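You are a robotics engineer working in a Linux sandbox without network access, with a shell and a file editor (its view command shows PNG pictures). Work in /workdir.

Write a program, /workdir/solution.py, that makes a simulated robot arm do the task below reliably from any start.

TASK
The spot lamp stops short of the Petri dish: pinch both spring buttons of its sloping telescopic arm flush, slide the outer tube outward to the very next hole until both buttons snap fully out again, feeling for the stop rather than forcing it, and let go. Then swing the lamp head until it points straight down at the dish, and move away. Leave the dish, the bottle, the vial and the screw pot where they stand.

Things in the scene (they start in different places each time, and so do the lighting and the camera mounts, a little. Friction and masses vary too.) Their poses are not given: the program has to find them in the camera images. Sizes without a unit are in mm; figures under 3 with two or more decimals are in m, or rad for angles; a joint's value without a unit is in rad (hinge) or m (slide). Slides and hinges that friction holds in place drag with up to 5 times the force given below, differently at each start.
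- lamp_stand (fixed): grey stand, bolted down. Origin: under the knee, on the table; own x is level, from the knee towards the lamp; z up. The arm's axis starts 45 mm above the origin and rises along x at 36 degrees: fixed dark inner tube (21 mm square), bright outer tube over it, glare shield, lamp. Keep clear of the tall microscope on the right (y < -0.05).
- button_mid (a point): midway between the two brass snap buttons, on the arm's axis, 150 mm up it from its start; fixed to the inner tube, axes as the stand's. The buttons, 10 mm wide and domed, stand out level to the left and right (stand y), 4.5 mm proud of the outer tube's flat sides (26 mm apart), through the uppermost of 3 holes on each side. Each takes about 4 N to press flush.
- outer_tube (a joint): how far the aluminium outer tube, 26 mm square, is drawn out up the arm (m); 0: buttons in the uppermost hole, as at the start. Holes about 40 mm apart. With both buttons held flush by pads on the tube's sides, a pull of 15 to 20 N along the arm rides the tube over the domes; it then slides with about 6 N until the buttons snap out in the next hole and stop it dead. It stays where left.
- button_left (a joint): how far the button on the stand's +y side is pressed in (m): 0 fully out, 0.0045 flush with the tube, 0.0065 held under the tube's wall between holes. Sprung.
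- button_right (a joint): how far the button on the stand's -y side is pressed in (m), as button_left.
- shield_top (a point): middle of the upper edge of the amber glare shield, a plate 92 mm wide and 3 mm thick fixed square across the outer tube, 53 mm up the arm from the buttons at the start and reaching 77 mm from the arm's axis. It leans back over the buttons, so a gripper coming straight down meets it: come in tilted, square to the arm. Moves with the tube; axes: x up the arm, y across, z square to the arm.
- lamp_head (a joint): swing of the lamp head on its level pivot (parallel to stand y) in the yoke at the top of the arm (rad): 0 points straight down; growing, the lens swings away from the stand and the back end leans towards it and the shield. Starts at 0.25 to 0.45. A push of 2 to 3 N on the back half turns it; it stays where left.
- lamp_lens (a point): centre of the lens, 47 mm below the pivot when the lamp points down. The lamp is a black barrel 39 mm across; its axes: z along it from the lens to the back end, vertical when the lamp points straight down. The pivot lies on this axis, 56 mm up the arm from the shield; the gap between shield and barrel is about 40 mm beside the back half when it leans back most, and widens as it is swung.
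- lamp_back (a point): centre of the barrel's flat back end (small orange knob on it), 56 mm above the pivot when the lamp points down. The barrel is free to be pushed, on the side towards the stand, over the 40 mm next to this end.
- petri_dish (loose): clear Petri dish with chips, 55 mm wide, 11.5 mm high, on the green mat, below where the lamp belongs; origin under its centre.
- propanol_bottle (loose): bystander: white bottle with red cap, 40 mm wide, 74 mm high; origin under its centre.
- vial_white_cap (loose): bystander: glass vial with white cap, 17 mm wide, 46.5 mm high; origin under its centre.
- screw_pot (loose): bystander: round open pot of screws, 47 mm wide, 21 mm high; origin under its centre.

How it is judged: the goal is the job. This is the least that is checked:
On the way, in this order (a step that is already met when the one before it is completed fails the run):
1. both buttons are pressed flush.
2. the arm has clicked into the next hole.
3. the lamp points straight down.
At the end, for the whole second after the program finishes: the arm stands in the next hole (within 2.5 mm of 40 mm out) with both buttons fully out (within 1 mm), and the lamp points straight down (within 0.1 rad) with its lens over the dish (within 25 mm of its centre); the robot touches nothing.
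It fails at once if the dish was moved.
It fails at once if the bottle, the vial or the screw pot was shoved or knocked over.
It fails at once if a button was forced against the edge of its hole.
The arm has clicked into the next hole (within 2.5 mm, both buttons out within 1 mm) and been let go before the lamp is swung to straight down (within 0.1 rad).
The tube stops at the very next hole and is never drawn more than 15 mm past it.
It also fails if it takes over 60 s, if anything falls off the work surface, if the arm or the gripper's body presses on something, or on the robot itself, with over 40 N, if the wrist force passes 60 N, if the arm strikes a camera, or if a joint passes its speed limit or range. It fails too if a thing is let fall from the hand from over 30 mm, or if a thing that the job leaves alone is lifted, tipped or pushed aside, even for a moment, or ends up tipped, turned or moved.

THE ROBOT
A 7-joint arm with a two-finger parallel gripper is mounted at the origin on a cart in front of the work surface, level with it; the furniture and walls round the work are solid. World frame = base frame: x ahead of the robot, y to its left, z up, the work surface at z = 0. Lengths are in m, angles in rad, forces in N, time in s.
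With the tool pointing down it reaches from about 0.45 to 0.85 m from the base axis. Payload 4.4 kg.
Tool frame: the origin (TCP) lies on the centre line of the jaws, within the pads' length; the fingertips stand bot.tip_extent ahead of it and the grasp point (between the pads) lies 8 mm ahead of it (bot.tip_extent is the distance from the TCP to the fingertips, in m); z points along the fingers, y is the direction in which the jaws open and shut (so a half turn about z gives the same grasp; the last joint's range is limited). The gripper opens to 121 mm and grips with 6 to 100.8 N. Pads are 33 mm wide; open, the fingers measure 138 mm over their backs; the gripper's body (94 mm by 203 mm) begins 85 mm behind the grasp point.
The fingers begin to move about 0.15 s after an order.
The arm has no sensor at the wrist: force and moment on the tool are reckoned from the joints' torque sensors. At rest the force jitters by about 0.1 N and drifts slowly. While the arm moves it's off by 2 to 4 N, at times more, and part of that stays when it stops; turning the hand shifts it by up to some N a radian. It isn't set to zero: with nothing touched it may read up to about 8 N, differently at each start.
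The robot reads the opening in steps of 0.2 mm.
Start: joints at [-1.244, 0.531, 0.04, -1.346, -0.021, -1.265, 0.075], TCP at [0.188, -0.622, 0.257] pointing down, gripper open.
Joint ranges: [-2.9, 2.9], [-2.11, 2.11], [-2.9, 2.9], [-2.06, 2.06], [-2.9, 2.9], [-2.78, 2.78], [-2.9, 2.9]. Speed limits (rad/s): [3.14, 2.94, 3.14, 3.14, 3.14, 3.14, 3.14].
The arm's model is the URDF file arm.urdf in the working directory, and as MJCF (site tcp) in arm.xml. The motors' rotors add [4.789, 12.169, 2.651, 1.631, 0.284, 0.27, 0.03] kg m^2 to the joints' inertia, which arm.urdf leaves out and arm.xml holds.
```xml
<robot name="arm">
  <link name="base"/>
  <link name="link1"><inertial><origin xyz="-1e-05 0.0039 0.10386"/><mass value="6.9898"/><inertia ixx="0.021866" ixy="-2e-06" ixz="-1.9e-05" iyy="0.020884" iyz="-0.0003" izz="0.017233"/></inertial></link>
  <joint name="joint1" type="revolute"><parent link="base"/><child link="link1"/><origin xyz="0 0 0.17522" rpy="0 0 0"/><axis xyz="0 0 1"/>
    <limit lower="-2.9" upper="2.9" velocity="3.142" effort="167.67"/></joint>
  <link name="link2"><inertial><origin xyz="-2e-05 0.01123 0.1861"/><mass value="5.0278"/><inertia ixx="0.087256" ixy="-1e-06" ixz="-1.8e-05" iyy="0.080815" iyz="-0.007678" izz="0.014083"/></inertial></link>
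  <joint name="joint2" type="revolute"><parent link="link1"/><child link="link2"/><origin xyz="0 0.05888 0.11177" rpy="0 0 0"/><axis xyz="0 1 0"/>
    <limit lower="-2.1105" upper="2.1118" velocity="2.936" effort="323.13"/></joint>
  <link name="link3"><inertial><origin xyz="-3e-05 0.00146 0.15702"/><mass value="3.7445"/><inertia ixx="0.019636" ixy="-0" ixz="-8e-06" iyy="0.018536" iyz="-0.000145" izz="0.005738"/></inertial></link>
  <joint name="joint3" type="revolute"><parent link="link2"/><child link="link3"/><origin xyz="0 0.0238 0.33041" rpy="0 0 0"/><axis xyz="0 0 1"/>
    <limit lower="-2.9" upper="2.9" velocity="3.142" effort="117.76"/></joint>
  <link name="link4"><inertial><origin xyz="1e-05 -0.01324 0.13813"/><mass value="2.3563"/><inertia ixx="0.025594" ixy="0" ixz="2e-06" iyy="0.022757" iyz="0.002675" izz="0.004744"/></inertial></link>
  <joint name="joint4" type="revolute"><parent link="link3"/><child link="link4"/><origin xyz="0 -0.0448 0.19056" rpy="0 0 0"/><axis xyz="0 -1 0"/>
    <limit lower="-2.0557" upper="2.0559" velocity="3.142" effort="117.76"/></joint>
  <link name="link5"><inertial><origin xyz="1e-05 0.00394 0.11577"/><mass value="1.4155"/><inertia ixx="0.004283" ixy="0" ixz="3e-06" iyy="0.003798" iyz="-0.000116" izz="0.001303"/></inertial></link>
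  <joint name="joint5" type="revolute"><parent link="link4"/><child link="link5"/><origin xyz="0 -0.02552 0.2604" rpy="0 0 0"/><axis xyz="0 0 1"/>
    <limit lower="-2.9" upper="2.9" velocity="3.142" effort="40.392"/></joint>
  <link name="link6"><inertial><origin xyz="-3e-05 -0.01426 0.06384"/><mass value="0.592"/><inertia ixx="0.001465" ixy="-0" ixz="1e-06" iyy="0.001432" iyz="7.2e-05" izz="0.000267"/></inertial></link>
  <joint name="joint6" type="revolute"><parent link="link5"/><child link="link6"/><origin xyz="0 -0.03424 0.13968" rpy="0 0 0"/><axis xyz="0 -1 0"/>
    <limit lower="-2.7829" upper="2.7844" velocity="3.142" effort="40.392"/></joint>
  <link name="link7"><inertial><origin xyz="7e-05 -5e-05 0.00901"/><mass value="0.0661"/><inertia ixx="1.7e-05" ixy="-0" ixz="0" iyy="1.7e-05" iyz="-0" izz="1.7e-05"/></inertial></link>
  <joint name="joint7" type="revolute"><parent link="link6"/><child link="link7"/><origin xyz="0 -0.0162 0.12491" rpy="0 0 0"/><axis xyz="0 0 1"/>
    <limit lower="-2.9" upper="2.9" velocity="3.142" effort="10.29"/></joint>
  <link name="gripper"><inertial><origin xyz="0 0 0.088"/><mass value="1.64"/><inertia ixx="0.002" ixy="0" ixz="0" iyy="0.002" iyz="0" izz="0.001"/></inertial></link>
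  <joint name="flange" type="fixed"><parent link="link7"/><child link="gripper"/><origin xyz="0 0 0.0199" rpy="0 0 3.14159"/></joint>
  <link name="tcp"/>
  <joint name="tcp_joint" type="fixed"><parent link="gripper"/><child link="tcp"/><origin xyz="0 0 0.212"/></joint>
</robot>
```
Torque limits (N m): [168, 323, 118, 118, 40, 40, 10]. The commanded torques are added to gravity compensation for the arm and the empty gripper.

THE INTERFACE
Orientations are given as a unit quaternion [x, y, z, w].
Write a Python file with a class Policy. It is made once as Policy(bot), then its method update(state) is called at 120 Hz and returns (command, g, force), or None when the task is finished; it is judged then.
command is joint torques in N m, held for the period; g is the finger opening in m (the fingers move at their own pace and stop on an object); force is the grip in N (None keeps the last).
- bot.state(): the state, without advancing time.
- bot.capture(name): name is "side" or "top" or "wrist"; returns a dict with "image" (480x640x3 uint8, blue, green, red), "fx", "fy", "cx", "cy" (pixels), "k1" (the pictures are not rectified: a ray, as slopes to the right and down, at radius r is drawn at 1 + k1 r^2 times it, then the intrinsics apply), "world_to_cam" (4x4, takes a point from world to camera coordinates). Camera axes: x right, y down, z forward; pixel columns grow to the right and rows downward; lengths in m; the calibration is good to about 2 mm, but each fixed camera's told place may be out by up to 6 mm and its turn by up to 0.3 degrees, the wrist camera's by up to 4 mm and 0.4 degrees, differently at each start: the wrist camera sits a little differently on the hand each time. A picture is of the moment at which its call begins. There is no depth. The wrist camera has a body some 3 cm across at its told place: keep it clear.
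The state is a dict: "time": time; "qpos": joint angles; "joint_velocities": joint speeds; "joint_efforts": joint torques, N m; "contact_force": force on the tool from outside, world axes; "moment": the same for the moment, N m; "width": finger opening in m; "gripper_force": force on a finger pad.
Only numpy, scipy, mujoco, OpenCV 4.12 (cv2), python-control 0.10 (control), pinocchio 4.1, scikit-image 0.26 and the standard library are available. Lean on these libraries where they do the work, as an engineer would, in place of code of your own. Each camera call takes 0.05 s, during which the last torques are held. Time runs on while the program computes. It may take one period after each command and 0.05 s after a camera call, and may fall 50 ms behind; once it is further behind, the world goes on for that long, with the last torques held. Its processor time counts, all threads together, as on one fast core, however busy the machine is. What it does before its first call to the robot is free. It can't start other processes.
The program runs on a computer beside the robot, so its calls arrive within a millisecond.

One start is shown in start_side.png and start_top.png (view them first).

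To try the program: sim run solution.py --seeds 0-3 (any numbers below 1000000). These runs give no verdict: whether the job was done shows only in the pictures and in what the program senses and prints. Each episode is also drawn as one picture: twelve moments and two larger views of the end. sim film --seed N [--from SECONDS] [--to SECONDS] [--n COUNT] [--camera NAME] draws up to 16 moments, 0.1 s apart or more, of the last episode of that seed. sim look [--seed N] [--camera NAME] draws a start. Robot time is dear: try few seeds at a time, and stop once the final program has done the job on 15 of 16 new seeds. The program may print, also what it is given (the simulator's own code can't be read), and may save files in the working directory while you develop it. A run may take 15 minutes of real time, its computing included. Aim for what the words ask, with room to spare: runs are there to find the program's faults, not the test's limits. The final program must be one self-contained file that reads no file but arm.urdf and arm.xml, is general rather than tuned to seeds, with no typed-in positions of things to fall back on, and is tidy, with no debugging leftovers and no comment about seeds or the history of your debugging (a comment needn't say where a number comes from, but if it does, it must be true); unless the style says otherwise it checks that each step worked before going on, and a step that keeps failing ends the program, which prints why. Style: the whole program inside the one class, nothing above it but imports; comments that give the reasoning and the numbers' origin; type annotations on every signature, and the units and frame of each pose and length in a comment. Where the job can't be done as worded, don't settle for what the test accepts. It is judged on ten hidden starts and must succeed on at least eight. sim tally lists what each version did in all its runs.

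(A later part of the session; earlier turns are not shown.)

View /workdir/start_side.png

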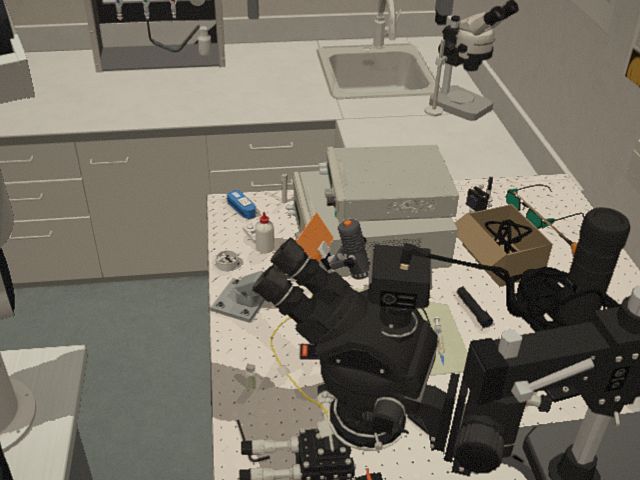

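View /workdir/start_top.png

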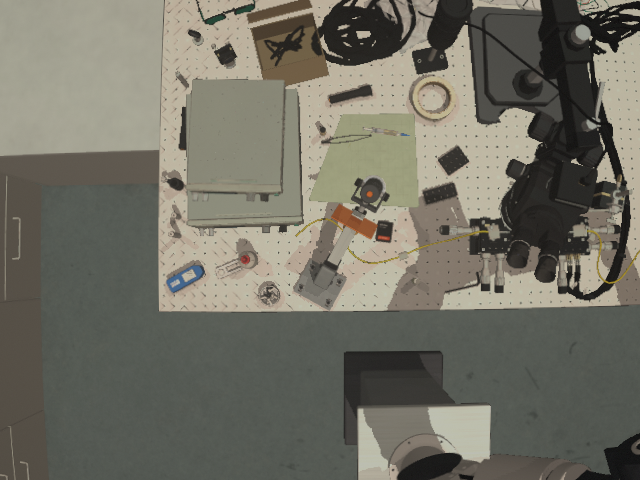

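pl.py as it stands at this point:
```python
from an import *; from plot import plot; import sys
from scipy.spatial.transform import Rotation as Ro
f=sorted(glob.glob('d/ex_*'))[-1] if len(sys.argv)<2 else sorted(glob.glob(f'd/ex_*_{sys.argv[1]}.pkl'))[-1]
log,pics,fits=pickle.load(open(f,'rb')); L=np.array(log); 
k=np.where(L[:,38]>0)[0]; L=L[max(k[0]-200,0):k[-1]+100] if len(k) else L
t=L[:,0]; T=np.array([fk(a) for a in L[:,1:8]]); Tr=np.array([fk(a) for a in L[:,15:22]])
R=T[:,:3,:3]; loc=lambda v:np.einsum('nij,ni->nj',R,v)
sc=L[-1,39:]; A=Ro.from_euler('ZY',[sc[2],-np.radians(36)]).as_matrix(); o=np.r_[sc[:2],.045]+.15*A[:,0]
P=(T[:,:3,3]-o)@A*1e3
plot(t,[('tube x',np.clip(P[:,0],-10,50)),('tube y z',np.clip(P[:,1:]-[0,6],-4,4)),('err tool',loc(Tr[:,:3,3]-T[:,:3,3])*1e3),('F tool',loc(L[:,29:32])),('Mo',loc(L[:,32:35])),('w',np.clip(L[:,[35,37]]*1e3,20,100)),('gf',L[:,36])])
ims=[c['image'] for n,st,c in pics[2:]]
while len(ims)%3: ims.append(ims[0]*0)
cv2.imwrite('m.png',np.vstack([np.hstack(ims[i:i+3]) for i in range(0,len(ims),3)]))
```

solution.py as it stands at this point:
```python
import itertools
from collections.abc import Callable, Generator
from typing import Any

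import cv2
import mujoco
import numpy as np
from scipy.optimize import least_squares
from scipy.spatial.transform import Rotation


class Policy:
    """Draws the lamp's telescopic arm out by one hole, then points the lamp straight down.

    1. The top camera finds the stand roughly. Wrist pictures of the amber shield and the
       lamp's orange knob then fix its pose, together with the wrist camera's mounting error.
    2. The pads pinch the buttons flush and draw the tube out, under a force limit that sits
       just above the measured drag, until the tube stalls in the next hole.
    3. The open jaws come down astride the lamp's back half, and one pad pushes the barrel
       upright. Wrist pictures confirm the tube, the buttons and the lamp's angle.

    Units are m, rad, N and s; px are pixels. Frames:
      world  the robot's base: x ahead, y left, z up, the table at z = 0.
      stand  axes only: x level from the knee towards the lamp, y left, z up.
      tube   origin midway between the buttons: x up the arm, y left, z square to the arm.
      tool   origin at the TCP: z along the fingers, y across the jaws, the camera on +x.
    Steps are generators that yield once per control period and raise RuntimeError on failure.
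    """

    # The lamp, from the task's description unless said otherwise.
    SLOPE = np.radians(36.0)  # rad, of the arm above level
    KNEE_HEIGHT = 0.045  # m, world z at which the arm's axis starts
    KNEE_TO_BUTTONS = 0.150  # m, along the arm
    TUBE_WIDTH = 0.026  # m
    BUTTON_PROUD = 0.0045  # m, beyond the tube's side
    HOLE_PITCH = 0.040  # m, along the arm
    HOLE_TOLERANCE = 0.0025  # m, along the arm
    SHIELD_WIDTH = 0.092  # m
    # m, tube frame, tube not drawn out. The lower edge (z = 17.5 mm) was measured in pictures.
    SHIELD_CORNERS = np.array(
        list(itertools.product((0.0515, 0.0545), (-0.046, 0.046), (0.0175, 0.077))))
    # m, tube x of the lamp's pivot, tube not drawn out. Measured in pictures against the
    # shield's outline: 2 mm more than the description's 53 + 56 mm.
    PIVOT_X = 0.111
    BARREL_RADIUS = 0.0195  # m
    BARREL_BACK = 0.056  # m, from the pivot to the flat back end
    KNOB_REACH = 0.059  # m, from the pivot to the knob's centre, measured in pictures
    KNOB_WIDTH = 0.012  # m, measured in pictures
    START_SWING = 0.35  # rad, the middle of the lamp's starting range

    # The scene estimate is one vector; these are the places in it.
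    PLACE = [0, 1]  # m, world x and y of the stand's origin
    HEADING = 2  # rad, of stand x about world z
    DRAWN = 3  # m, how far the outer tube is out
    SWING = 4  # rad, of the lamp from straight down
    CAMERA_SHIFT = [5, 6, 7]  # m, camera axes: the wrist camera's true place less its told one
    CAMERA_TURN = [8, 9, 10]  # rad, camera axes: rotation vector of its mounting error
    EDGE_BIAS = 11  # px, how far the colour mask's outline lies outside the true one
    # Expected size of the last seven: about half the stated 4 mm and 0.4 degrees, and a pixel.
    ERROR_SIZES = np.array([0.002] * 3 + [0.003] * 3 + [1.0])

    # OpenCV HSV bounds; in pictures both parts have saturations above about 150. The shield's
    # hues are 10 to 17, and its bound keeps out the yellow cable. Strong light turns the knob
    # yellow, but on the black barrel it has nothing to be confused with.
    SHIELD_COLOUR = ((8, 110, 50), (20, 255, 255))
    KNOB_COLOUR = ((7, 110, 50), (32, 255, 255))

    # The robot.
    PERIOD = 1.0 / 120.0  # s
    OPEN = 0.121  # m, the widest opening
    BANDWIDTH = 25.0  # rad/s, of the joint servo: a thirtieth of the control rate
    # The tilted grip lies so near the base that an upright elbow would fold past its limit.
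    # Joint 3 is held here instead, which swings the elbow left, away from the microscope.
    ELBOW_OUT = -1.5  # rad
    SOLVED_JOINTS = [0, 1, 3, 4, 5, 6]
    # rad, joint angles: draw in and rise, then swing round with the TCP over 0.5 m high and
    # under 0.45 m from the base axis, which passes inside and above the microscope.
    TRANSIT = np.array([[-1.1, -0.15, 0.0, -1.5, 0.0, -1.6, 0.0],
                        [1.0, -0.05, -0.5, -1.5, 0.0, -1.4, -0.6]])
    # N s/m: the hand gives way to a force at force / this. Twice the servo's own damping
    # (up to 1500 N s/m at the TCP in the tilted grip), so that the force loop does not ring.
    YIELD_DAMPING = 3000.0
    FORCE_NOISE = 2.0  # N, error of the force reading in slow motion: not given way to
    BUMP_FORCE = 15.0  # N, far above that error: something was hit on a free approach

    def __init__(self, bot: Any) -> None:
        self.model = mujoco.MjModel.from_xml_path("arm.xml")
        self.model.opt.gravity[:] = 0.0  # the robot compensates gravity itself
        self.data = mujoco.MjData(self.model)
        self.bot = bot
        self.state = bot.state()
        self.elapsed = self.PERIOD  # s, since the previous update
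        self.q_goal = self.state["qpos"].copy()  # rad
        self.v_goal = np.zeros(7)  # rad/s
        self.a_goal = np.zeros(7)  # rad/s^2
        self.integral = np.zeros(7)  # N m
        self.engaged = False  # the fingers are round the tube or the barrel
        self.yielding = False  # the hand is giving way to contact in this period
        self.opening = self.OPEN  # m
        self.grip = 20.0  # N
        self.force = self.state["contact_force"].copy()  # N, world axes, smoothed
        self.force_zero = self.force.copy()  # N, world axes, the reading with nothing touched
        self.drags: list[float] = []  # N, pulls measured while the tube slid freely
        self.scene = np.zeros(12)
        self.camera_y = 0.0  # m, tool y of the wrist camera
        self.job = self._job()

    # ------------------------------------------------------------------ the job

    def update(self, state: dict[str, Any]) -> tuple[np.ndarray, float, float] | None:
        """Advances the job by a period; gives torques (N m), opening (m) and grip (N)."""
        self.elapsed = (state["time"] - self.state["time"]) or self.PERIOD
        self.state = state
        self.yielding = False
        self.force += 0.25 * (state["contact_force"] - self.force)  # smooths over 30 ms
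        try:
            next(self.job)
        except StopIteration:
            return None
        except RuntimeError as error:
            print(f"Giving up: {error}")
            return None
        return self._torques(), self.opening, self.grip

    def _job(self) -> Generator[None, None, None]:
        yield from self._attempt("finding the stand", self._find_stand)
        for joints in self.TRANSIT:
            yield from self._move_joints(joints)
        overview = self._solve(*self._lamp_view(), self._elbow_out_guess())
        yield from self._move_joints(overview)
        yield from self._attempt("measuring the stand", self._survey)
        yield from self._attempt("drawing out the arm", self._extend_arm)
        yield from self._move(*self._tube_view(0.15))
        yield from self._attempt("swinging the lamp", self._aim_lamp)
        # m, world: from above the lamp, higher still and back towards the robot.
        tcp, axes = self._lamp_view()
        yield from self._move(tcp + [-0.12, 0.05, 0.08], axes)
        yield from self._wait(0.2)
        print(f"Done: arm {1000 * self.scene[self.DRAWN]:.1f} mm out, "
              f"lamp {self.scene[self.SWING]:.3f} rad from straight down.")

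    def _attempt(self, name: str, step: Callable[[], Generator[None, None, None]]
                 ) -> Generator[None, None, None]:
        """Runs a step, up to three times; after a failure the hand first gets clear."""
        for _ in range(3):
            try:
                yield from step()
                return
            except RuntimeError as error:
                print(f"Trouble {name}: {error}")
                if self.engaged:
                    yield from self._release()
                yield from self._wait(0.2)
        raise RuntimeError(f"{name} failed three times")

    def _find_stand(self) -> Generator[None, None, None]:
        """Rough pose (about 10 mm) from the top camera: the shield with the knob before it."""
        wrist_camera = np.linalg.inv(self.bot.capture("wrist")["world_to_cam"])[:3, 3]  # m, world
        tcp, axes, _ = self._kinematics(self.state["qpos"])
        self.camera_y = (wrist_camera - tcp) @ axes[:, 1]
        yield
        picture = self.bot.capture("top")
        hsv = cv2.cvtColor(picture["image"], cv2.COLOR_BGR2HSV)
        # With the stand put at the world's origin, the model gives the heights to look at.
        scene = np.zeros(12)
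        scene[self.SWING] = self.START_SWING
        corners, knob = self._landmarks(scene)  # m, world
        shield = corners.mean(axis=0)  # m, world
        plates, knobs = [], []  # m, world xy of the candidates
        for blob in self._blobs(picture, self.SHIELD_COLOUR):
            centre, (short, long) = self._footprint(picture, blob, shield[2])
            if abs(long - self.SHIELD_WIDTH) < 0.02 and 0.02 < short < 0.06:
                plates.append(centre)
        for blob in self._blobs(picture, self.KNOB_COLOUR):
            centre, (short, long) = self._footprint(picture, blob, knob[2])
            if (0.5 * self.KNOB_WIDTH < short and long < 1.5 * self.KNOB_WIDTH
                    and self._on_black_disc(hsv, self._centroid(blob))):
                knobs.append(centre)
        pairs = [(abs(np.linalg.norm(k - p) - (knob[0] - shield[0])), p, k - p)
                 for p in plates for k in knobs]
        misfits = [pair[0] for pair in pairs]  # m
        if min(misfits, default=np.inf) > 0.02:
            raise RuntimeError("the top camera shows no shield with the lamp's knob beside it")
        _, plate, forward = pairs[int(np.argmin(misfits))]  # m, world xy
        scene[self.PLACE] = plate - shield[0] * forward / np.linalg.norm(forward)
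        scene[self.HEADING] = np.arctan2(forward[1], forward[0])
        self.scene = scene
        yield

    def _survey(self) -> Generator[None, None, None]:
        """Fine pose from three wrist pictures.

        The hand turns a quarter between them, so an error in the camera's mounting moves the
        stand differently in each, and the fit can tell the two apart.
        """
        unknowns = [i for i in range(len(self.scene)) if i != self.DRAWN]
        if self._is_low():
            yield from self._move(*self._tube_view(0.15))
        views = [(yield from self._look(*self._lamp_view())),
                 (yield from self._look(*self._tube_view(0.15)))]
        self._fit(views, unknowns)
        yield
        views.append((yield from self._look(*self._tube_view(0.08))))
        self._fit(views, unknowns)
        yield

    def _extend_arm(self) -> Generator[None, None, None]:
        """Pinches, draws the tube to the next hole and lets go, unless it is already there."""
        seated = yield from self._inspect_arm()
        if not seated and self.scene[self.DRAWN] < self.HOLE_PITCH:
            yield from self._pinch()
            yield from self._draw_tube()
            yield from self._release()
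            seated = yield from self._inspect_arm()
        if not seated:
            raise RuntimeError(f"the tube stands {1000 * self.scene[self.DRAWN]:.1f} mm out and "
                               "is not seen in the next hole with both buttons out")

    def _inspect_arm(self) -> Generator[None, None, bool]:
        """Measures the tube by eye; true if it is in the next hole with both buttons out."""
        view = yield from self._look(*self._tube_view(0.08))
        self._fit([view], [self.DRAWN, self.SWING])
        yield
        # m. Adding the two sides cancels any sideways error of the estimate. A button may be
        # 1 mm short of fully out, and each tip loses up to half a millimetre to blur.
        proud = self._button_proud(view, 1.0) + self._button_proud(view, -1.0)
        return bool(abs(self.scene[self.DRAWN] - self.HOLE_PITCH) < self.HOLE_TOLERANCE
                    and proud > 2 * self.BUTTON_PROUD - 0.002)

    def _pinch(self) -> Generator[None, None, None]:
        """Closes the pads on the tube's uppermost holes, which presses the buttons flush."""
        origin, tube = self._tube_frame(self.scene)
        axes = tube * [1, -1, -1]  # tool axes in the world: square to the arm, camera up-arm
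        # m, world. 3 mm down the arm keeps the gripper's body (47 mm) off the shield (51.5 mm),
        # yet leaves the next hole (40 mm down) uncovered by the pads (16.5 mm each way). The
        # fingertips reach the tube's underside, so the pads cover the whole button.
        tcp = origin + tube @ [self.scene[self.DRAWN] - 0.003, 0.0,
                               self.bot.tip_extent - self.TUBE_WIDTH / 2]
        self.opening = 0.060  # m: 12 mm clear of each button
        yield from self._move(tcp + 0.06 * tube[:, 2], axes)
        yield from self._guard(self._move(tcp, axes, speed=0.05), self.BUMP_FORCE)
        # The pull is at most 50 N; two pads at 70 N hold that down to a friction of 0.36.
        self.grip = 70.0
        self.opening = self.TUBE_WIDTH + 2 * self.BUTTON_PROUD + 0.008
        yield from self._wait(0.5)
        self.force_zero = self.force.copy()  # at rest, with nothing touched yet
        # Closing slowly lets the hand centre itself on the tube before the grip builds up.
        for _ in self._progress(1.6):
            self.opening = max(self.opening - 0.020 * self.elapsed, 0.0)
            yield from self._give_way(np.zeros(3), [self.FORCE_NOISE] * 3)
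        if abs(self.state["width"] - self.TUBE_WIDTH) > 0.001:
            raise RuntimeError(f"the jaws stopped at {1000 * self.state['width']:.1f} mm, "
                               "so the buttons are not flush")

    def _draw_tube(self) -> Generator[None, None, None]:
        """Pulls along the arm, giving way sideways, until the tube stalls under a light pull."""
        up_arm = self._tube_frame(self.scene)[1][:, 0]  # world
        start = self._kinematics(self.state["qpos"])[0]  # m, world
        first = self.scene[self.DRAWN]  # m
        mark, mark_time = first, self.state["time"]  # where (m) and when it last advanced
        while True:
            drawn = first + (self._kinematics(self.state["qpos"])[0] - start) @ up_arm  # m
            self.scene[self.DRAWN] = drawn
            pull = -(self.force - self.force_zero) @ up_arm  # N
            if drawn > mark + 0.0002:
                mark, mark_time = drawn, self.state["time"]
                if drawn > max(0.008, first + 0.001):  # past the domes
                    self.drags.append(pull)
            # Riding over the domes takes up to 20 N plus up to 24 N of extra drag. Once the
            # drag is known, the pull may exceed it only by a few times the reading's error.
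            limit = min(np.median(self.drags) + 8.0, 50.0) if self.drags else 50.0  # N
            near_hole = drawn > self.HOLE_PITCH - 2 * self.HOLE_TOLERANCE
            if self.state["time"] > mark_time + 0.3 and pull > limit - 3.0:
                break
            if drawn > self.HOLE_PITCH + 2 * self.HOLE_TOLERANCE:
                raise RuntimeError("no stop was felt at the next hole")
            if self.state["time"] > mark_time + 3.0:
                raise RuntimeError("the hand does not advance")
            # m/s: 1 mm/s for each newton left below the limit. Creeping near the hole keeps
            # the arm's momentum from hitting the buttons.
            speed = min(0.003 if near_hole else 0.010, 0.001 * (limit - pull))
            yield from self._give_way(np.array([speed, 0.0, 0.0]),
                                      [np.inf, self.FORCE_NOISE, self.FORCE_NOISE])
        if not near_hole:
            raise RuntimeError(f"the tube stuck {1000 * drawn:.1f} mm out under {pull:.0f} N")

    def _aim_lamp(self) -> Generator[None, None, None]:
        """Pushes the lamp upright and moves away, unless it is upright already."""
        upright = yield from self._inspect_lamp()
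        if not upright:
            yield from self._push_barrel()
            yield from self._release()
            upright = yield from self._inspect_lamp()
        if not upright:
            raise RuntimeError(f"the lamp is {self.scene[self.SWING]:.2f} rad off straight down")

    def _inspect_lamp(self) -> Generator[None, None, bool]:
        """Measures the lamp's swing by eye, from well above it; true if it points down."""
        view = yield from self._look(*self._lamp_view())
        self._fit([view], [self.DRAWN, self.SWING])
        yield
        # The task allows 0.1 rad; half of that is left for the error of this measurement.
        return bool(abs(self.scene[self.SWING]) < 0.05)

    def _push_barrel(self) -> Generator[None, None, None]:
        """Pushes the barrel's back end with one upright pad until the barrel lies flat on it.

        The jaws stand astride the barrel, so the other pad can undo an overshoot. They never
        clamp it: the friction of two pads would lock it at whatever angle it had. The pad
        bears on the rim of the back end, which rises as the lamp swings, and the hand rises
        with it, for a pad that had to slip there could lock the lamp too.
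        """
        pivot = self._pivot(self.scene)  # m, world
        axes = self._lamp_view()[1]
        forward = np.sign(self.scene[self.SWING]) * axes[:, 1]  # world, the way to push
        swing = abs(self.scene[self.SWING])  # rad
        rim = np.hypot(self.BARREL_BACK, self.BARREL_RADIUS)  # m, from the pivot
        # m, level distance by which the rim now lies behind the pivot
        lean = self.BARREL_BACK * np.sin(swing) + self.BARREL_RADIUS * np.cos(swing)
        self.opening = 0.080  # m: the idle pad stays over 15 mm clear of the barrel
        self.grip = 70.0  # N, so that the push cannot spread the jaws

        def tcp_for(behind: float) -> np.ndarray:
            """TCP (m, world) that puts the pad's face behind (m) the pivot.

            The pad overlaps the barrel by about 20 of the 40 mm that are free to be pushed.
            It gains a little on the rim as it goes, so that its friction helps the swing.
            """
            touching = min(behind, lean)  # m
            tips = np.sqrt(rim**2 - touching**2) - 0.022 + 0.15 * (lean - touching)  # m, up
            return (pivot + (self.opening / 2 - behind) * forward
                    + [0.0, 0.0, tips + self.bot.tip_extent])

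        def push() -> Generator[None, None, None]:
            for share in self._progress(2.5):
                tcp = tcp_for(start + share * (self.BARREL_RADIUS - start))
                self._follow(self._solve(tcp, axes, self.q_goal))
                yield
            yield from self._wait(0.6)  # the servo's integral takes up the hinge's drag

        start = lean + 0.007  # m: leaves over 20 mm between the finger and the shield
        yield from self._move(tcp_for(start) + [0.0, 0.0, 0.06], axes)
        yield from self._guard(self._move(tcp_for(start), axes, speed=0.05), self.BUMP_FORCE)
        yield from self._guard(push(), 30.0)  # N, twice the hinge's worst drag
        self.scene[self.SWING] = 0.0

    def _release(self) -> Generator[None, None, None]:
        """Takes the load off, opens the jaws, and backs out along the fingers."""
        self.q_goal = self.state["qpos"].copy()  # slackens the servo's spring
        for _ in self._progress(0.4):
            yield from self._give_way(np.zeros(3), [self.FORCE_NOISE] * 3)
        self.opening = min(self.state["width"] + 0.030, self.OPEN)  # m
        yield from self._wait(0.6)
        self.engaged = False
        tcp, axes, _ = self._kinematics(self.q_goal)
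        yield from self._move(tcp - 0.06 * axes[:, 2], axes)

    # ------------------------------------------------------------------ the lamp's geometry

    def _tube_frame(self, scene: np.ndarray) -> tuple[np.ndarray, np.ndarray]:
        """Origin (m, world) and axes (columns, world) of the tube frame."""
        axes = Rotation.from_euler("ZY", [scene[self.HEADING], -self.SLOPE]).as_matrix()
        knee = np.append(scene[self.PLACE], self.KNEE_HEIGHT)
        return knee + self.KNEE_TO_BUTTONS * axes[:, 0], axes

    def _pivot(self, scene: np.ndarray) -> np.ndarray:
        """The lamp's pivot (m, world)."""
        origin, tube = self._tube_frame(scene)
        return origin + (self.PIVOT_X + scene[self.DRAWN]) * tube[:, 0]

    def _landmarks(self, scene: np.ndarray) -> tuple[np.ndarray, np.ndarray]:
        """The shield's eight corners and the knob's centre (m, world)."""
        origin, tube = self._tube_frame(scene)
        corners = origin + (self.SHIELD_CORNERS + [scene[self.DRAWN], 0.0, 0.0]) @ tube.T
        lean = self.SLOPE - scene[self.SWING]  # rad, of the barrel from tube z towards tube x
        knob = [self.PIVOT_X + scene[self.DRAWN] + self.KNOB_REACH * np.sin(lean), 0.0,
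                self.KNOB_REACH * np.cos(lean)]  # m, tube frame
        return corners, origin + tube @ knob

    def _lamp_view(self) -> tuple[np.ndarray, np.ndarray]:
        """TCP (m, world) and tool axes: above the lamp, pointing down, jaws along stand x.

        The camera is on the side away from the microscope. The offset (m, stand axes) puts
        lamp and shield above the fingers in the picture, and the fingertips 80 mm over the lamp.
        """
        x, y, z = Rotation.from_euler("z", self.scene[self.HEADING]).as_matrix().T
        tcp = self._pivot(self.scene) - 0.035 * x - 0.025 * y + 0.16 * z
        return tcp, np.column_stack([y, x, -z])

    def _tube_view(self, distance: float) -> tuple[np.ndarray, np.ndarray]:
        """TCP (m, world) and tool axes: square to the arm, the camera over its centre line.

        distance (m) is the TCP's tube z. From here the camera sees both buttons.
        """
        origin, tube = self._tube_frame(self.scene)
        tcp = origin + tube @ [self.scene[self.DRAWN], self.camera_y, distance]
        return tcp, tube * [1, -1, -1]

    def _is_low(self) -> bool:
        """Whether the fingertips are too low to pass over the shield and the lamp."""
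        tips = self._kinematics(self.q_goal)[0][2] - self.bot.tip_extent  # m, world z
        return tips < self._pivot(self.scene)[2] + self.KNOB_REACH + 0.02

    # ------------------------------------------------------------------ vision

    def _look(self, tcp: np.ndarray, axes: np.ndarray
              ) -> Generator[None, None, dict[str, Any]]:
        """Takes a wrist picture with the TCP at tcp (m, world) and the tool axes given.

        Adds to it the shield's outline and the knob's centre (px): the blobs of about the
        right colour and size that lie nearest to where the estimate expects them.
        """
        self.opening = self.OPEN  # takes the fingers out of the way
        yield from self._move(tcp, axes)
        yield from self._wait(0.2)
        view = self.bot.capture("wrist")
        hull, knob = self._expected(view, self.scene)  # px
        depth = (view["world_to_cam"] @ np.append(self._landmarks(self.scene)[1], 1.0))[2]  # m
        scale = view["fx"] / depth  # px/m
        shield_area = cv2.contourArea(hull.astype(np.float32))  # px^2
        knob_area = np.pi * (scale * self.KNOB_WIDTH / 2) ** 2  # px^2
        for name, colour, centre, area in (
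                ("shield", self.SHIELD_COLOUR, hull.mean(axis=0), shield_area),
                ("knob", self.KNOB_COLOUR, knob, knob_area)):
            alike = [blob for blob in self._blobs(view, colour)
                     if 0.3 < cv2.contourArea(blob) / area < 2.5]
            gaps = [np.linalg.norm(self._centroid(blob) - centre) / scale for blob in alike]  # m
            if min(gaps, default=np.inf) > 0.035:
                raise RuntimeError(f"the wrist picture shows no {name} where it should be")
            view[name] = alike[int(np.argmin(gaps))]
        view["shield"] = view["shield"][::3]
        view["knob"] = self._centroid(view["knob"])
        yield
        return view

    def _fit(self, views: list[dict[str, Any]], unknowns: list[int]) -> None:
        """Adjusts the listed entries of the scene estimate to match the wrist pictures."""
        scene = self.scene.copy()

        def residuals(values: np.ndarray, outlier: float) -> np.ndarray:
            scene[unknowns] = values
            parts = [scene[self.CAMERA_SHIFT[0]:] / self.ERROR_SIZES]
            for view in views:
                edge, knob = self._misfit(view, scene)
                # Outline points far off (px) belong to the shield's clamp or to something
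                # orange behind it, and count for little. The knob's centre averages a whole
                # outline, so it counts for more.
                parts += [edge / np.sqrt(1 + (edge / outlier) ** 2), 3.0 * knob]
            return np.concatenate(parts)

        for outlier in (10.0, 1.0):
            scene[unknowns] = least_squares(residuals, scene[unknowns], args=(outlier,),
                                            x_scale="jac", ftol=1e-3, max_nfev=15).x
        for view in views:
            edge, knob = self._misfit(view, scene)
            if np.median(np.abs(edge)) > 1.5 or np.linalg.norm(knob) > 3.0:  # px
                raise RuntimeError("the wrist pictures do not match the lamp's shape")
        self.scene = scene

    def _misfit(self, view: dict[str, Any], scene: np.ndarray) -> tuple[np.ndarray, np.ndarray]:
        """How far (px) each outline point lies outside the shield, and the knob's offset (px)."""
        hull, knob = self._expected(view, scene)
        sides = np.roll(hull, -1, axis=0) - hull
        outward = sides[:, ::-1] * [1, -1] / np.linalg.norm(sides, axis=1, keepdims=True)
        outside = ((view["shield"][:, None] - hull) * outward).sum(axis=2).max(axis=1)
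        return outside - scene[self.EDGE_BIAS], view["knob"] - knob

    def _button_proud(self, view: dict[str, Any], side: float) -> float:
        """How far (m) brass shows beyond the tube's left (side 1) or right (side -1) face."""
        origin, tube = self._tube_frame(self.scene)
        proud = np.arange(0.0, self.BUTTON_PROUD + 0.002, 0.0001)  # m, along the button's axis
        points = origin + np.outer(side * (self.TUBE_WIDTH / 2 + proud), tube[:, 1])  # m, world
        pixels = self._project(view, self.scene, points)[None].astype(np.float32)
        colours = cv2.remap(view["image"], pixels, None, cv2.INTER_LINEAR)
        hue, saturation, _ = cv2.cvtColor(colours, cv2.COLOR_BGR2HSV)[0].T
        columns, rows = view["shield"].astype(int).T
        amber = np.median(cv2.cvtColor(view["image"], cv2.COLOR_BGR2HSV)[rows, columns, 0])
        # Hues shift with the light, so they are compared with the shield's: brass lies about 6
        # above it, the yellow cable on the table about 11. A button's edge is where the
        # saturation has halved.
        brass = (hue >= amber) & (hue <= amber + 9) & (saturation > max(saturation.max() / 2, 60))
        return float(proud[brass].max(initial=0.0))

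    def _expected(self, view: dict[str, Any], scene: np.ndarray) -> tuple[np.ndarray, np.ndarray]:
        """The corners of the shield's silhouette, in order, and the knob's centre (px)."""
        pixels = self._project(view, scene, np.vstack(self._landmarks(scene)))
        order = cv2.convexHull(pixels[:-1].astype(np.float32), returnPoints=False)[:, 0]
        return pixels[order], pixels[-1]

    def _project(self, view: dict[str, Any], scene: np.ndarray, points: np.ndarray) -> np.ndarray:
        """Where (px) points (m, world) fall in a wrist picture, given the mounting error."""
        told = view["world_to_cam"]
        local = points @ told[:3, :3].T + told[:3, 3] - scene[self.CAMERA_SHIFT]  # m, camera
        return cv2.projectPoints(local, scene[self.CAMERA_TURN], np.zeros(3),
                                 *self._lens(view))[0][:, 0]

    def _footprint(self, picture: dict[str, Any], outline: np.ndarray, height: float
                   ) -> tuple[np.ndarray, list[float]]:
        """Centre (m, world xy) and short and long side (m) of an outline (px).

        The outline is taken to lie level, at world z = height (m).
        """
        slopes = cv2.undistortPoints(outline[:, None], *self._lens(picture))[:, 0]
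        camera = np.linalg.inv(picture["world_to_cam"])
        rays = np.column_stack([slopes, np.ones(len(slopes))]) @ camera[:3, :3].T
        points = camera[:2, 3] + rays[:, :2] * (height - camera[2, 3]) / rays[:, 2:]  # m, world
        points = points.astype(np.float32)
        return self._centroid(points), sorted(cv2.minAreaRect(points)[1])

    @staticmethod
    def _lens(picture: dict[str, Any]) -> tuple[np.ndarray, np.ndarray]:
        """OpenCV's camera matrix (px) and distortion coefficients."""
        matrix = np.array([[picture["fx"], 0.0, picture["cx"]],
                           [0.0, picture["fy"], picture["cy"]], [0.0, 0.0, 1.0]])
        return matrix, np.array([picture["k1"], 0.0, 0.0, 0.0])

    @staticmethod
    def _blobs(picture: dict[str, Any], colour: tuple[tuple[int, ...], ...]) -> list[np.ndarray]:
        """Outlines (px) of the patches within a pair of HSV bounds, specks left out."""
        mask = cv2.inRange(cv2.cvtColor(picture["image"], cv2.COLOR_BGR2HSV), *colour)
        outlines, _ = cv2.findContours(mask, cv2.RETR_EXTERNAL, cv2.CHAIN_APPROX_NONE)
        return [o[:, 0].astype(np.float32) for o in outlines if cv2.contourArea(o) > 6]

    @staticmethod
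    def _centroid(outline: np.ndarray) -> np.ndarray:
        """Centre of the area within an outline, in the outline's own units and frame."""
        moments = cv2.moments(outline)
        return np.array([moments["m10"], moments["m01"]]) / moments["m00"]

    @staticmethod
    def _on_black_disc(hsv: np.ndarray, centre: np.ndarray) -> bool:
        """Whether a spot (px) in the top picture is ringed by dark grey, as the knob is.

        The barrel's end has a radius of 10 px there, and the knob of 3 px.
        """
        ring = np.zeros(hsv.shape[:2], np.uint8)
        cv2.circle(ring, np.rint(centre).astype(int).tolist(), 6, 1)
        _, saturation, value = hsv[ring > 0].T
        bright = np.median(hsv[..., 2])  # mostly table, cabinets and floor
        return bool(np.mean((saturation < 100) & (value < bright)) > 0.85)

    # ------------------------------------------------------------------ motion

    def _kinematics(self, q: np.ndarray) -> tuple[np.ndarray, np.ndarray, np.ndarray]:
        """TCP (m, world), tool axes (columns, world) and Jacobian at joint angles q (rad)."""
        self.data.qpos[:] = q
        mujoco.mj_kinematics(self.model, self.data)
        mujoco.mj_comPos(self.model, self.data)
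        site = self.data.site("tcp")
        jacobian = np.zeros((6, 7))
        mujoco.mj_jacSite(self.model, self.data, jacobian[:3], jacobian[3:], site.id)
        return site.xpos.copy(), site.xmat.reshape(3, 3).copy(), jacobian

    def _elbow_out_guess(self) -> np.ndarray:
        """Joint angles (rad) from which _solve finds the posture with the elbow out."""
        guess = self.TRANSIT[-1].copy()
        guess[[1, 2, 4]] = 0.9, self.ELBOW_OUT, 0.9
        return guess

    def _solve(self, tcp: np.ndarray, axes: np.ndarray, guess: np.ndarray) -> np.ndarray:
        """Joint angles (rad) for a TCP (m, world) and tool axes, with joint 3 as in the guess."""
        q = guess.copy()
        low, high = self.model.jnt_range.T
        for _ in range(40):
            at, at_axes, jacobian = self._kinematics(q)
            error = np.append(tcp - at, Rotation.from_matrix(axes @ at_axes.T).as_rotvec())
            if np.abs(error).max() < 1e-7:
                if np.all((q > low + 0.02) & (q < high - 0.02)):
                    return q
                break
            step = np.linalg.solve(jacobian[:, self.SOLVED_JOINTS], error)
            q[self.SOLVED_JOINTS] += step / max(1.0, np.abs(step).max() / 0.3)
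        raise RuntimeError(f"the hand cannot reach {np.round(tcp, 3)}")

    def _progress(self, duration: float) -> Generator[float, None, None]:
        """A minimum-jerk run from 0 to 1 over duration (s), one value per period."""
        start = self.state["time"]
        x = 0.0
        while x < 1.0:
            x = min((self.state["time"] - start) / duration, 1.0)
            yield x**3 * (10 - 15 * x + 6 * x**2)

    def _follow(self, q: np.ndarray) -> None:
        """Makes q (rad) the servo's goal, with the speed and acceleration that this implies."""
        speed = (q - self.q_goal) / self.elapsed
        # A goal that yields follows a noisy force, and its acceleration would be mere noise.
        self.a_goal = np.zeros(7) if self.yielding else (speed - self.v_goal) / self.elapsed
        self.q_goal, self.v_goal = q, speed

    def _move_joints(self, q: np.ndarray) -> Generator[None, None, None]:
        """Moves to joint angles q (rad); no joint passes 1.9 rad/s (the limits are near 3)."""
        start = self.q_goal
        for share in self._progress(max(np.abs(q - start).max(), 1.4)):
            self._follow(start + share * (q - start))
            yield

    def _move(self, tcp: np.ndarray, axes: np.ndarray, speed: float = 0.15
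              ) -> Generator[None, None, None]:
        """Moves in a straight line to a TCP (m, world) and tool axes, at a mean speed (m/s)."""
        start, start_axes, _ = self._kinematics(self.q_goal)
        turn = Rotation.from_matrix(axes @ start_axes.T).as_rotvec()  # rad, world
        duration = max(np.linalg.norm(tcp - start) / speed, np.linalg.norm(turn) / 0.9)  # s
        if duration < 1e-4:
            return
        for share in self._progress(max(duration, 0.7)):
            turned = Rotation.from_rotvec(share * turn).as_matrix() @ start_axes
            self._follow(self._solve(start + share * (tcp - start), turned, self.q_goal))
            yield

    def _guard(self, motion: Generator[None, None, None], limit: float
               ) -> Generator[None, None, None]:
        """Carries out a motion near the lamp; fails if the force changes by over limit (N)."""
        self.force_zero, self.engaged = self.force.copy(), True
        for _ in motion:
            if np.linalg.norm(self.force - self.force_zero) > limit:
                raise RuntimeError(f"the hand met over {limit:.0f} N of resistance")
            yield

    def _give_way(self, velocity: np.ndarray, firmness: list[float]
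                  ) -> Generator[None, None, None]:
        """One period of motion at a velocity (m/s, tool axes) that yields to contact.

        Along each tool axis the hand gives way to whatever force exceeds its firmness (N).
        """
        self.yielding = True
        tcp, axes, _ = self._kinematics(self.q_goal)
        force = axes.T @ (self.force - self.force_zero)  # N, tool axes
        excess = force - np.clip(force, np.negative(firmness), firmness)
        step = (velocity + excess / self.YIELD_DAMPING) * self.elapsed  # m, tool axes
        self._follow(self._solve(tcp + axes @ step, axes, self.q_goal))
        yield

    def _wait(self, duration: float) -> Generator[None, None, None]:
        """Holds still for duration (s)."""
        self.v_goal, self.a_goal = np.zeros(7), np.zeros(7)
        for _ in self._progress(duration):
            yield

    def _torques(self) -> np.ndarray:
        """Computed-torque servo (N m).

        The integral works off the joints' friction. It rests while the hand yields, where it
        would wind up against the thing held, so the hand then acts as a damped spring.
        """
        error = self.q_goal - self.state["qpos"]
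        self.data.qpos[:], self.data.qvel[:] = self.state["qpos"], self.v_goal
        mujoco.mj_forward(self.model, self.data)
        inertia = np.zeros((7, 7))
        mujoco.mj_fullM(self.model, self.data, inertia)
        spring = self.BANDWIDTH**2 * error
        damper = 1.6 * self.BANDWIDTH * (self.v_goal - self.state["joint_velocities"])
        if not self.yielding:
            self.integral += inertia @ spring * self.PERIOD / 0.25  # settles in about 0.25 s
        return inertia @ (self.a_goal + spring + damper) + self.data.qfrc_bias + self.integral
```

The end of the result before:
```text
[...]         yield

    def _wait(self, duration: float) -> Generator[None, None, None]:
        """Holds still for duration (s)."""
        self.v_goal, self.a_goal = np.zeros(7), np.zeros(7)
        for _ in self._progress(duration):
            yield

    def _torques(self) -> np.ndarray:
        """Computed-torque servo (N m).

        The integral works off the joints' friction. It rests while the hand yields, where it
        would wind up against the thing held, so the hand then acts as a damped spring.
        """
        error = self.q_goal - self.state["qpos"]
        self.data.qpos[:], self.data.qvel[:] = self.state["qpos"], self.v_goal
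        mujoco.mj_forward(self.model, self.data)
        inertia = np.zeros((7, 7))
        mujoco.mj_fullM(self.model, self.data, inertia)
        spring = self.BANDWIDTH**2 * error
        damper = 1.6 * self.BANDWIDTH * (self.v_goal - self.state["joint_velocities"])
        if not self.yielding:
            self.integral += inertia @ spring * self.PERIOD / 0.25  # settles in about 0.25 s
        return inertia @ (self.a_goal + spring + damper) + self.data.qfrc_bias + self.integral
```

```bash
cd /workdir; python - <<'E'
s=open('solution.py').read()
a=s.index("        # Hues shift with the light"); b=s.index("        return float(proud[brass]")
s=s[:a]+'''        # Hues shift with the light, so they are compared with the shield's: brass lies 5 to 8
        # above it, the yellow cable on the table 11 or more. A button's edge is where the
        # saturation has halved.
        brass = (hue >= amber) & (hue <= amber + 10) & (saturation > max(saturation.max() / 2, 60))
'''+s[b:]
open('solution.py','w').write(s)
E
cat solution.py tail.py > dev.py; sim run dev.py --seeds 8; python pl.py
```

View /workdir/p.png

```text
seed 8: ran (36.68 s)
  peaks (forces smoothed over 0.04 s; joint_speed as a share of its limit): {'wrist_N': 24.13, 'joint_speed': 0.62}
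  printed:
    7.5 fit 0.026 [ 0.4562  0.26   -0.3579  0.      0.3517  0.0002 -0.0007 -0.0011 -0.0022 -0.0001 -0.0001 -1.0485] [(0.24, 0.15), (0.14, 0.07)]
    8.4 fit 0.035 [ 0.4562  0.2599 -0.3576  0.      0.3478  0.0007 -0.0009 -0.002  -0.0012  0.0011  0.0005 -1.0945] [(0.26, 0.16), (0.16, 0.12), (0.33, 0.11)]
    9.4 fit 0.002 [-0.0001  0.3458] [(0.17, 0.09)]
       proud 1.0 4.9
       proud -1.0 4.3
    20.8 release w=0.0259 gf=70.0 tube [38.4141 -0.1742  5.9899] pivot [ -0.1742 -95.7361  62.1525] drawn 0.0414
    23.5 fit 0.004 [0.0413 0.3488] [(0.23, 0.5)]
       proud 1.0 4.7
       proud -1.0 4.0
    26.4 fit 0.004 [0.0411 0.3461] [(0.42, 0.19)]
    31.4 release w=0.0800 gf=2.8 tube [201.3215   0.0467  33.0661] pivot [  0.0467  20.3537 -55.6598] drawn 0.0411
    34.1 fit 0.004 [0.0413 0.0051] [(0.37, 0.29)]
    Done: arm 41.3 mm out, lamp 0.005 rad from straight down.
    saved 2155
seed 8 drawn, picture: /workdir/pics/film_10_8.png
1 run
```

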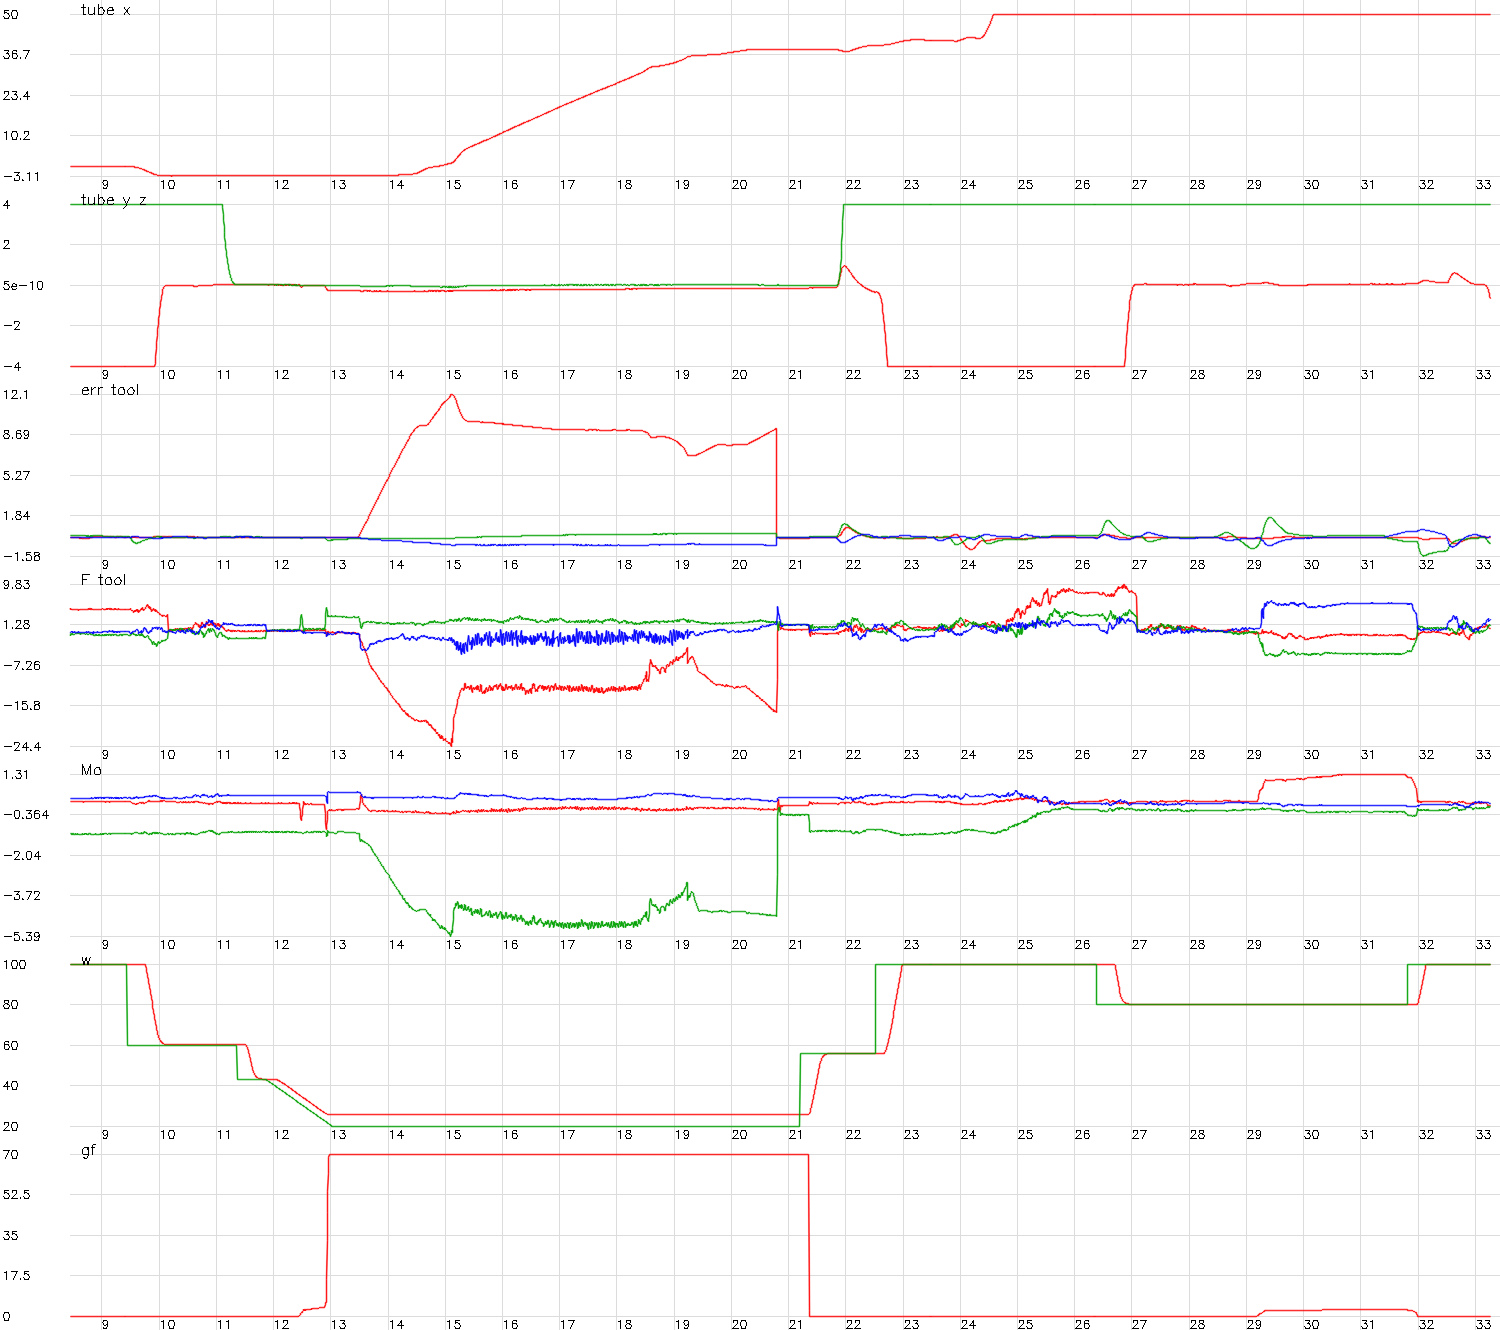

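```bash
cd /workdir; sim run solution.py --seeds 2000-2003
```

```text
seed 2000: ran (36.55 s)
  peaks (forces smoothed over 0.04 s; joint_speed as a share of its limit): {'wrist_N': 25.23, 'joint_speed': 0.63}
  printed:
    Done: arm 40.7 mm out, lamp 0.004 rad from straight down.
seed 2001: ran (36.18 s)
  peaks (forces smoothed over 0.04 s; joint_speed as a share of its limit): {'wrist_N': 19.95, 'joint_speed': 0.6}
  printed:
    Done: arm 40.9 mm out, lamp -0.001 rad from straight down.
seed 2002: ran (36.85 s)
  peaks (forces smoothed over 0.04 s; joint_speed as a share of its limit): {'wrist_N': 26.5, 'joint_speed': 0.66}
  printed:
    Done: arm 40.5 mm out, lamp 0.007 rad from straight down.
seed 2003: ran (36.63 s)
  peaks (forces smoothed over 0.04 s; joint_speed as a share of its limit): {'wrist_N': 29.69, 'joint_speed': 0.6}
  printed:
    Done: arm 40.8 mm out, lamp 0.005 rad from straight down.
seed 2000 drawn, picture: /workdir/pics/film_14_2000.png
seed 2001 drawn, picture: /workdir/pics/film_14_2001.png
seed 2002 drawn, picture: /workdir/pics/film_14_2002.png
seed 2003 drawn, picture: /workdir/pics/film_14_2003.png
4 run
```

View /workdir/pics/film_14_2003.png

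```bash
cd /workdir; sim run solution.py --seeds 2004-2009
```

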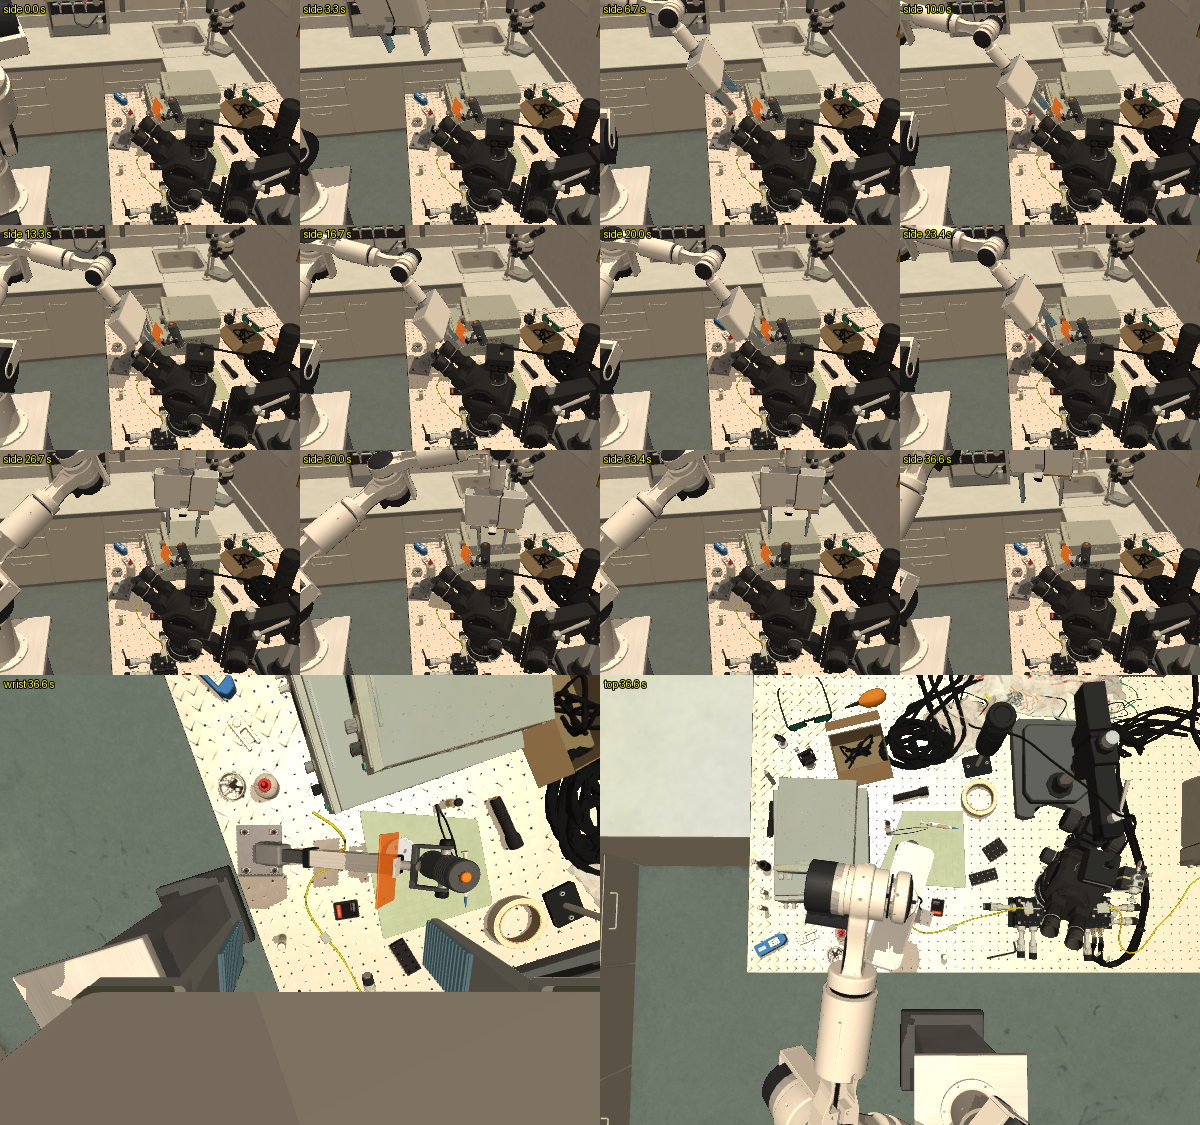

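```text
seed 2004: ran (36.58 s)
  peaks (forces smoothed over 0.04 s; joint_speed as a share of its limit): {'wrist_N': 24.88, 'joint_speed': 0.61}
  printed:
    Done: arm 41.2 mm out, lamp 0.009 rad from straight down.
seed 2005: ran (37.04 s)
  peaks (forces smoothed over 0.04 s; joint_speed as a share of its limit): {'wrist_N': 26.36, 'joint_speed': 0.6}
  printed:
    Done: arm 41.2 mm out, lamp 0.001 rad from straight down.
seed 2006: ran (36.85 s)
  peaks (forces smoothed over 0.04 s; joint_speed as a share of its limit): {'wrist_N': 26.32, 'joint_speed': 0.63}
  printed:
    Done: arm 40.4 mm out, lamp 0.001 rad from straight down.
seed 2007: ran (36.6 s)
  peaks (forces smoothed over 0.04 s; joint_speed as a share of its limit): {'wrist_N': 23.14, 'joint_speed': 0.61}
  printed:
    Done: arm 40.4 mm out, lamp 0.002 rad from straight down.
seed 2008: ran (37.05 s)
  peaks (forces smoothed over 0.04 s; joint_speed as a share of its limit): {'wrist_N': 27.94, 'joint_speed': 0.67}
  printed:
    Done: arm 41.2 mm out, lamp 0.007 rad from straight down.
seed 2009: ran (36.68 s)
  peaks (forces smoothed over 0.04 s; joint_speed as a share of its limit): {'wrist_N': 20.15, 'joint_speed': 0.65}
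  printed:
    Done: arm 41.0 mm out, lamp 0.002 rad from straight down.
seed 2004 drawn, picture: /workdir/pics/film_20_2004.png
seed 2005 drawn, picture: /workdir/pics/film_20_2005.png
seed 2006 drawn, picture: /workdir/pics/film_20_2006.png
seed 2007 drawn, picture: /workdir/pics/film_20_2007.png
seed 2008 drawn, picture: /workdir/pics/film_20_2008.png
seed 2009 drawn, picture: /workdir/pics/film_20_2009.png
6 run
```

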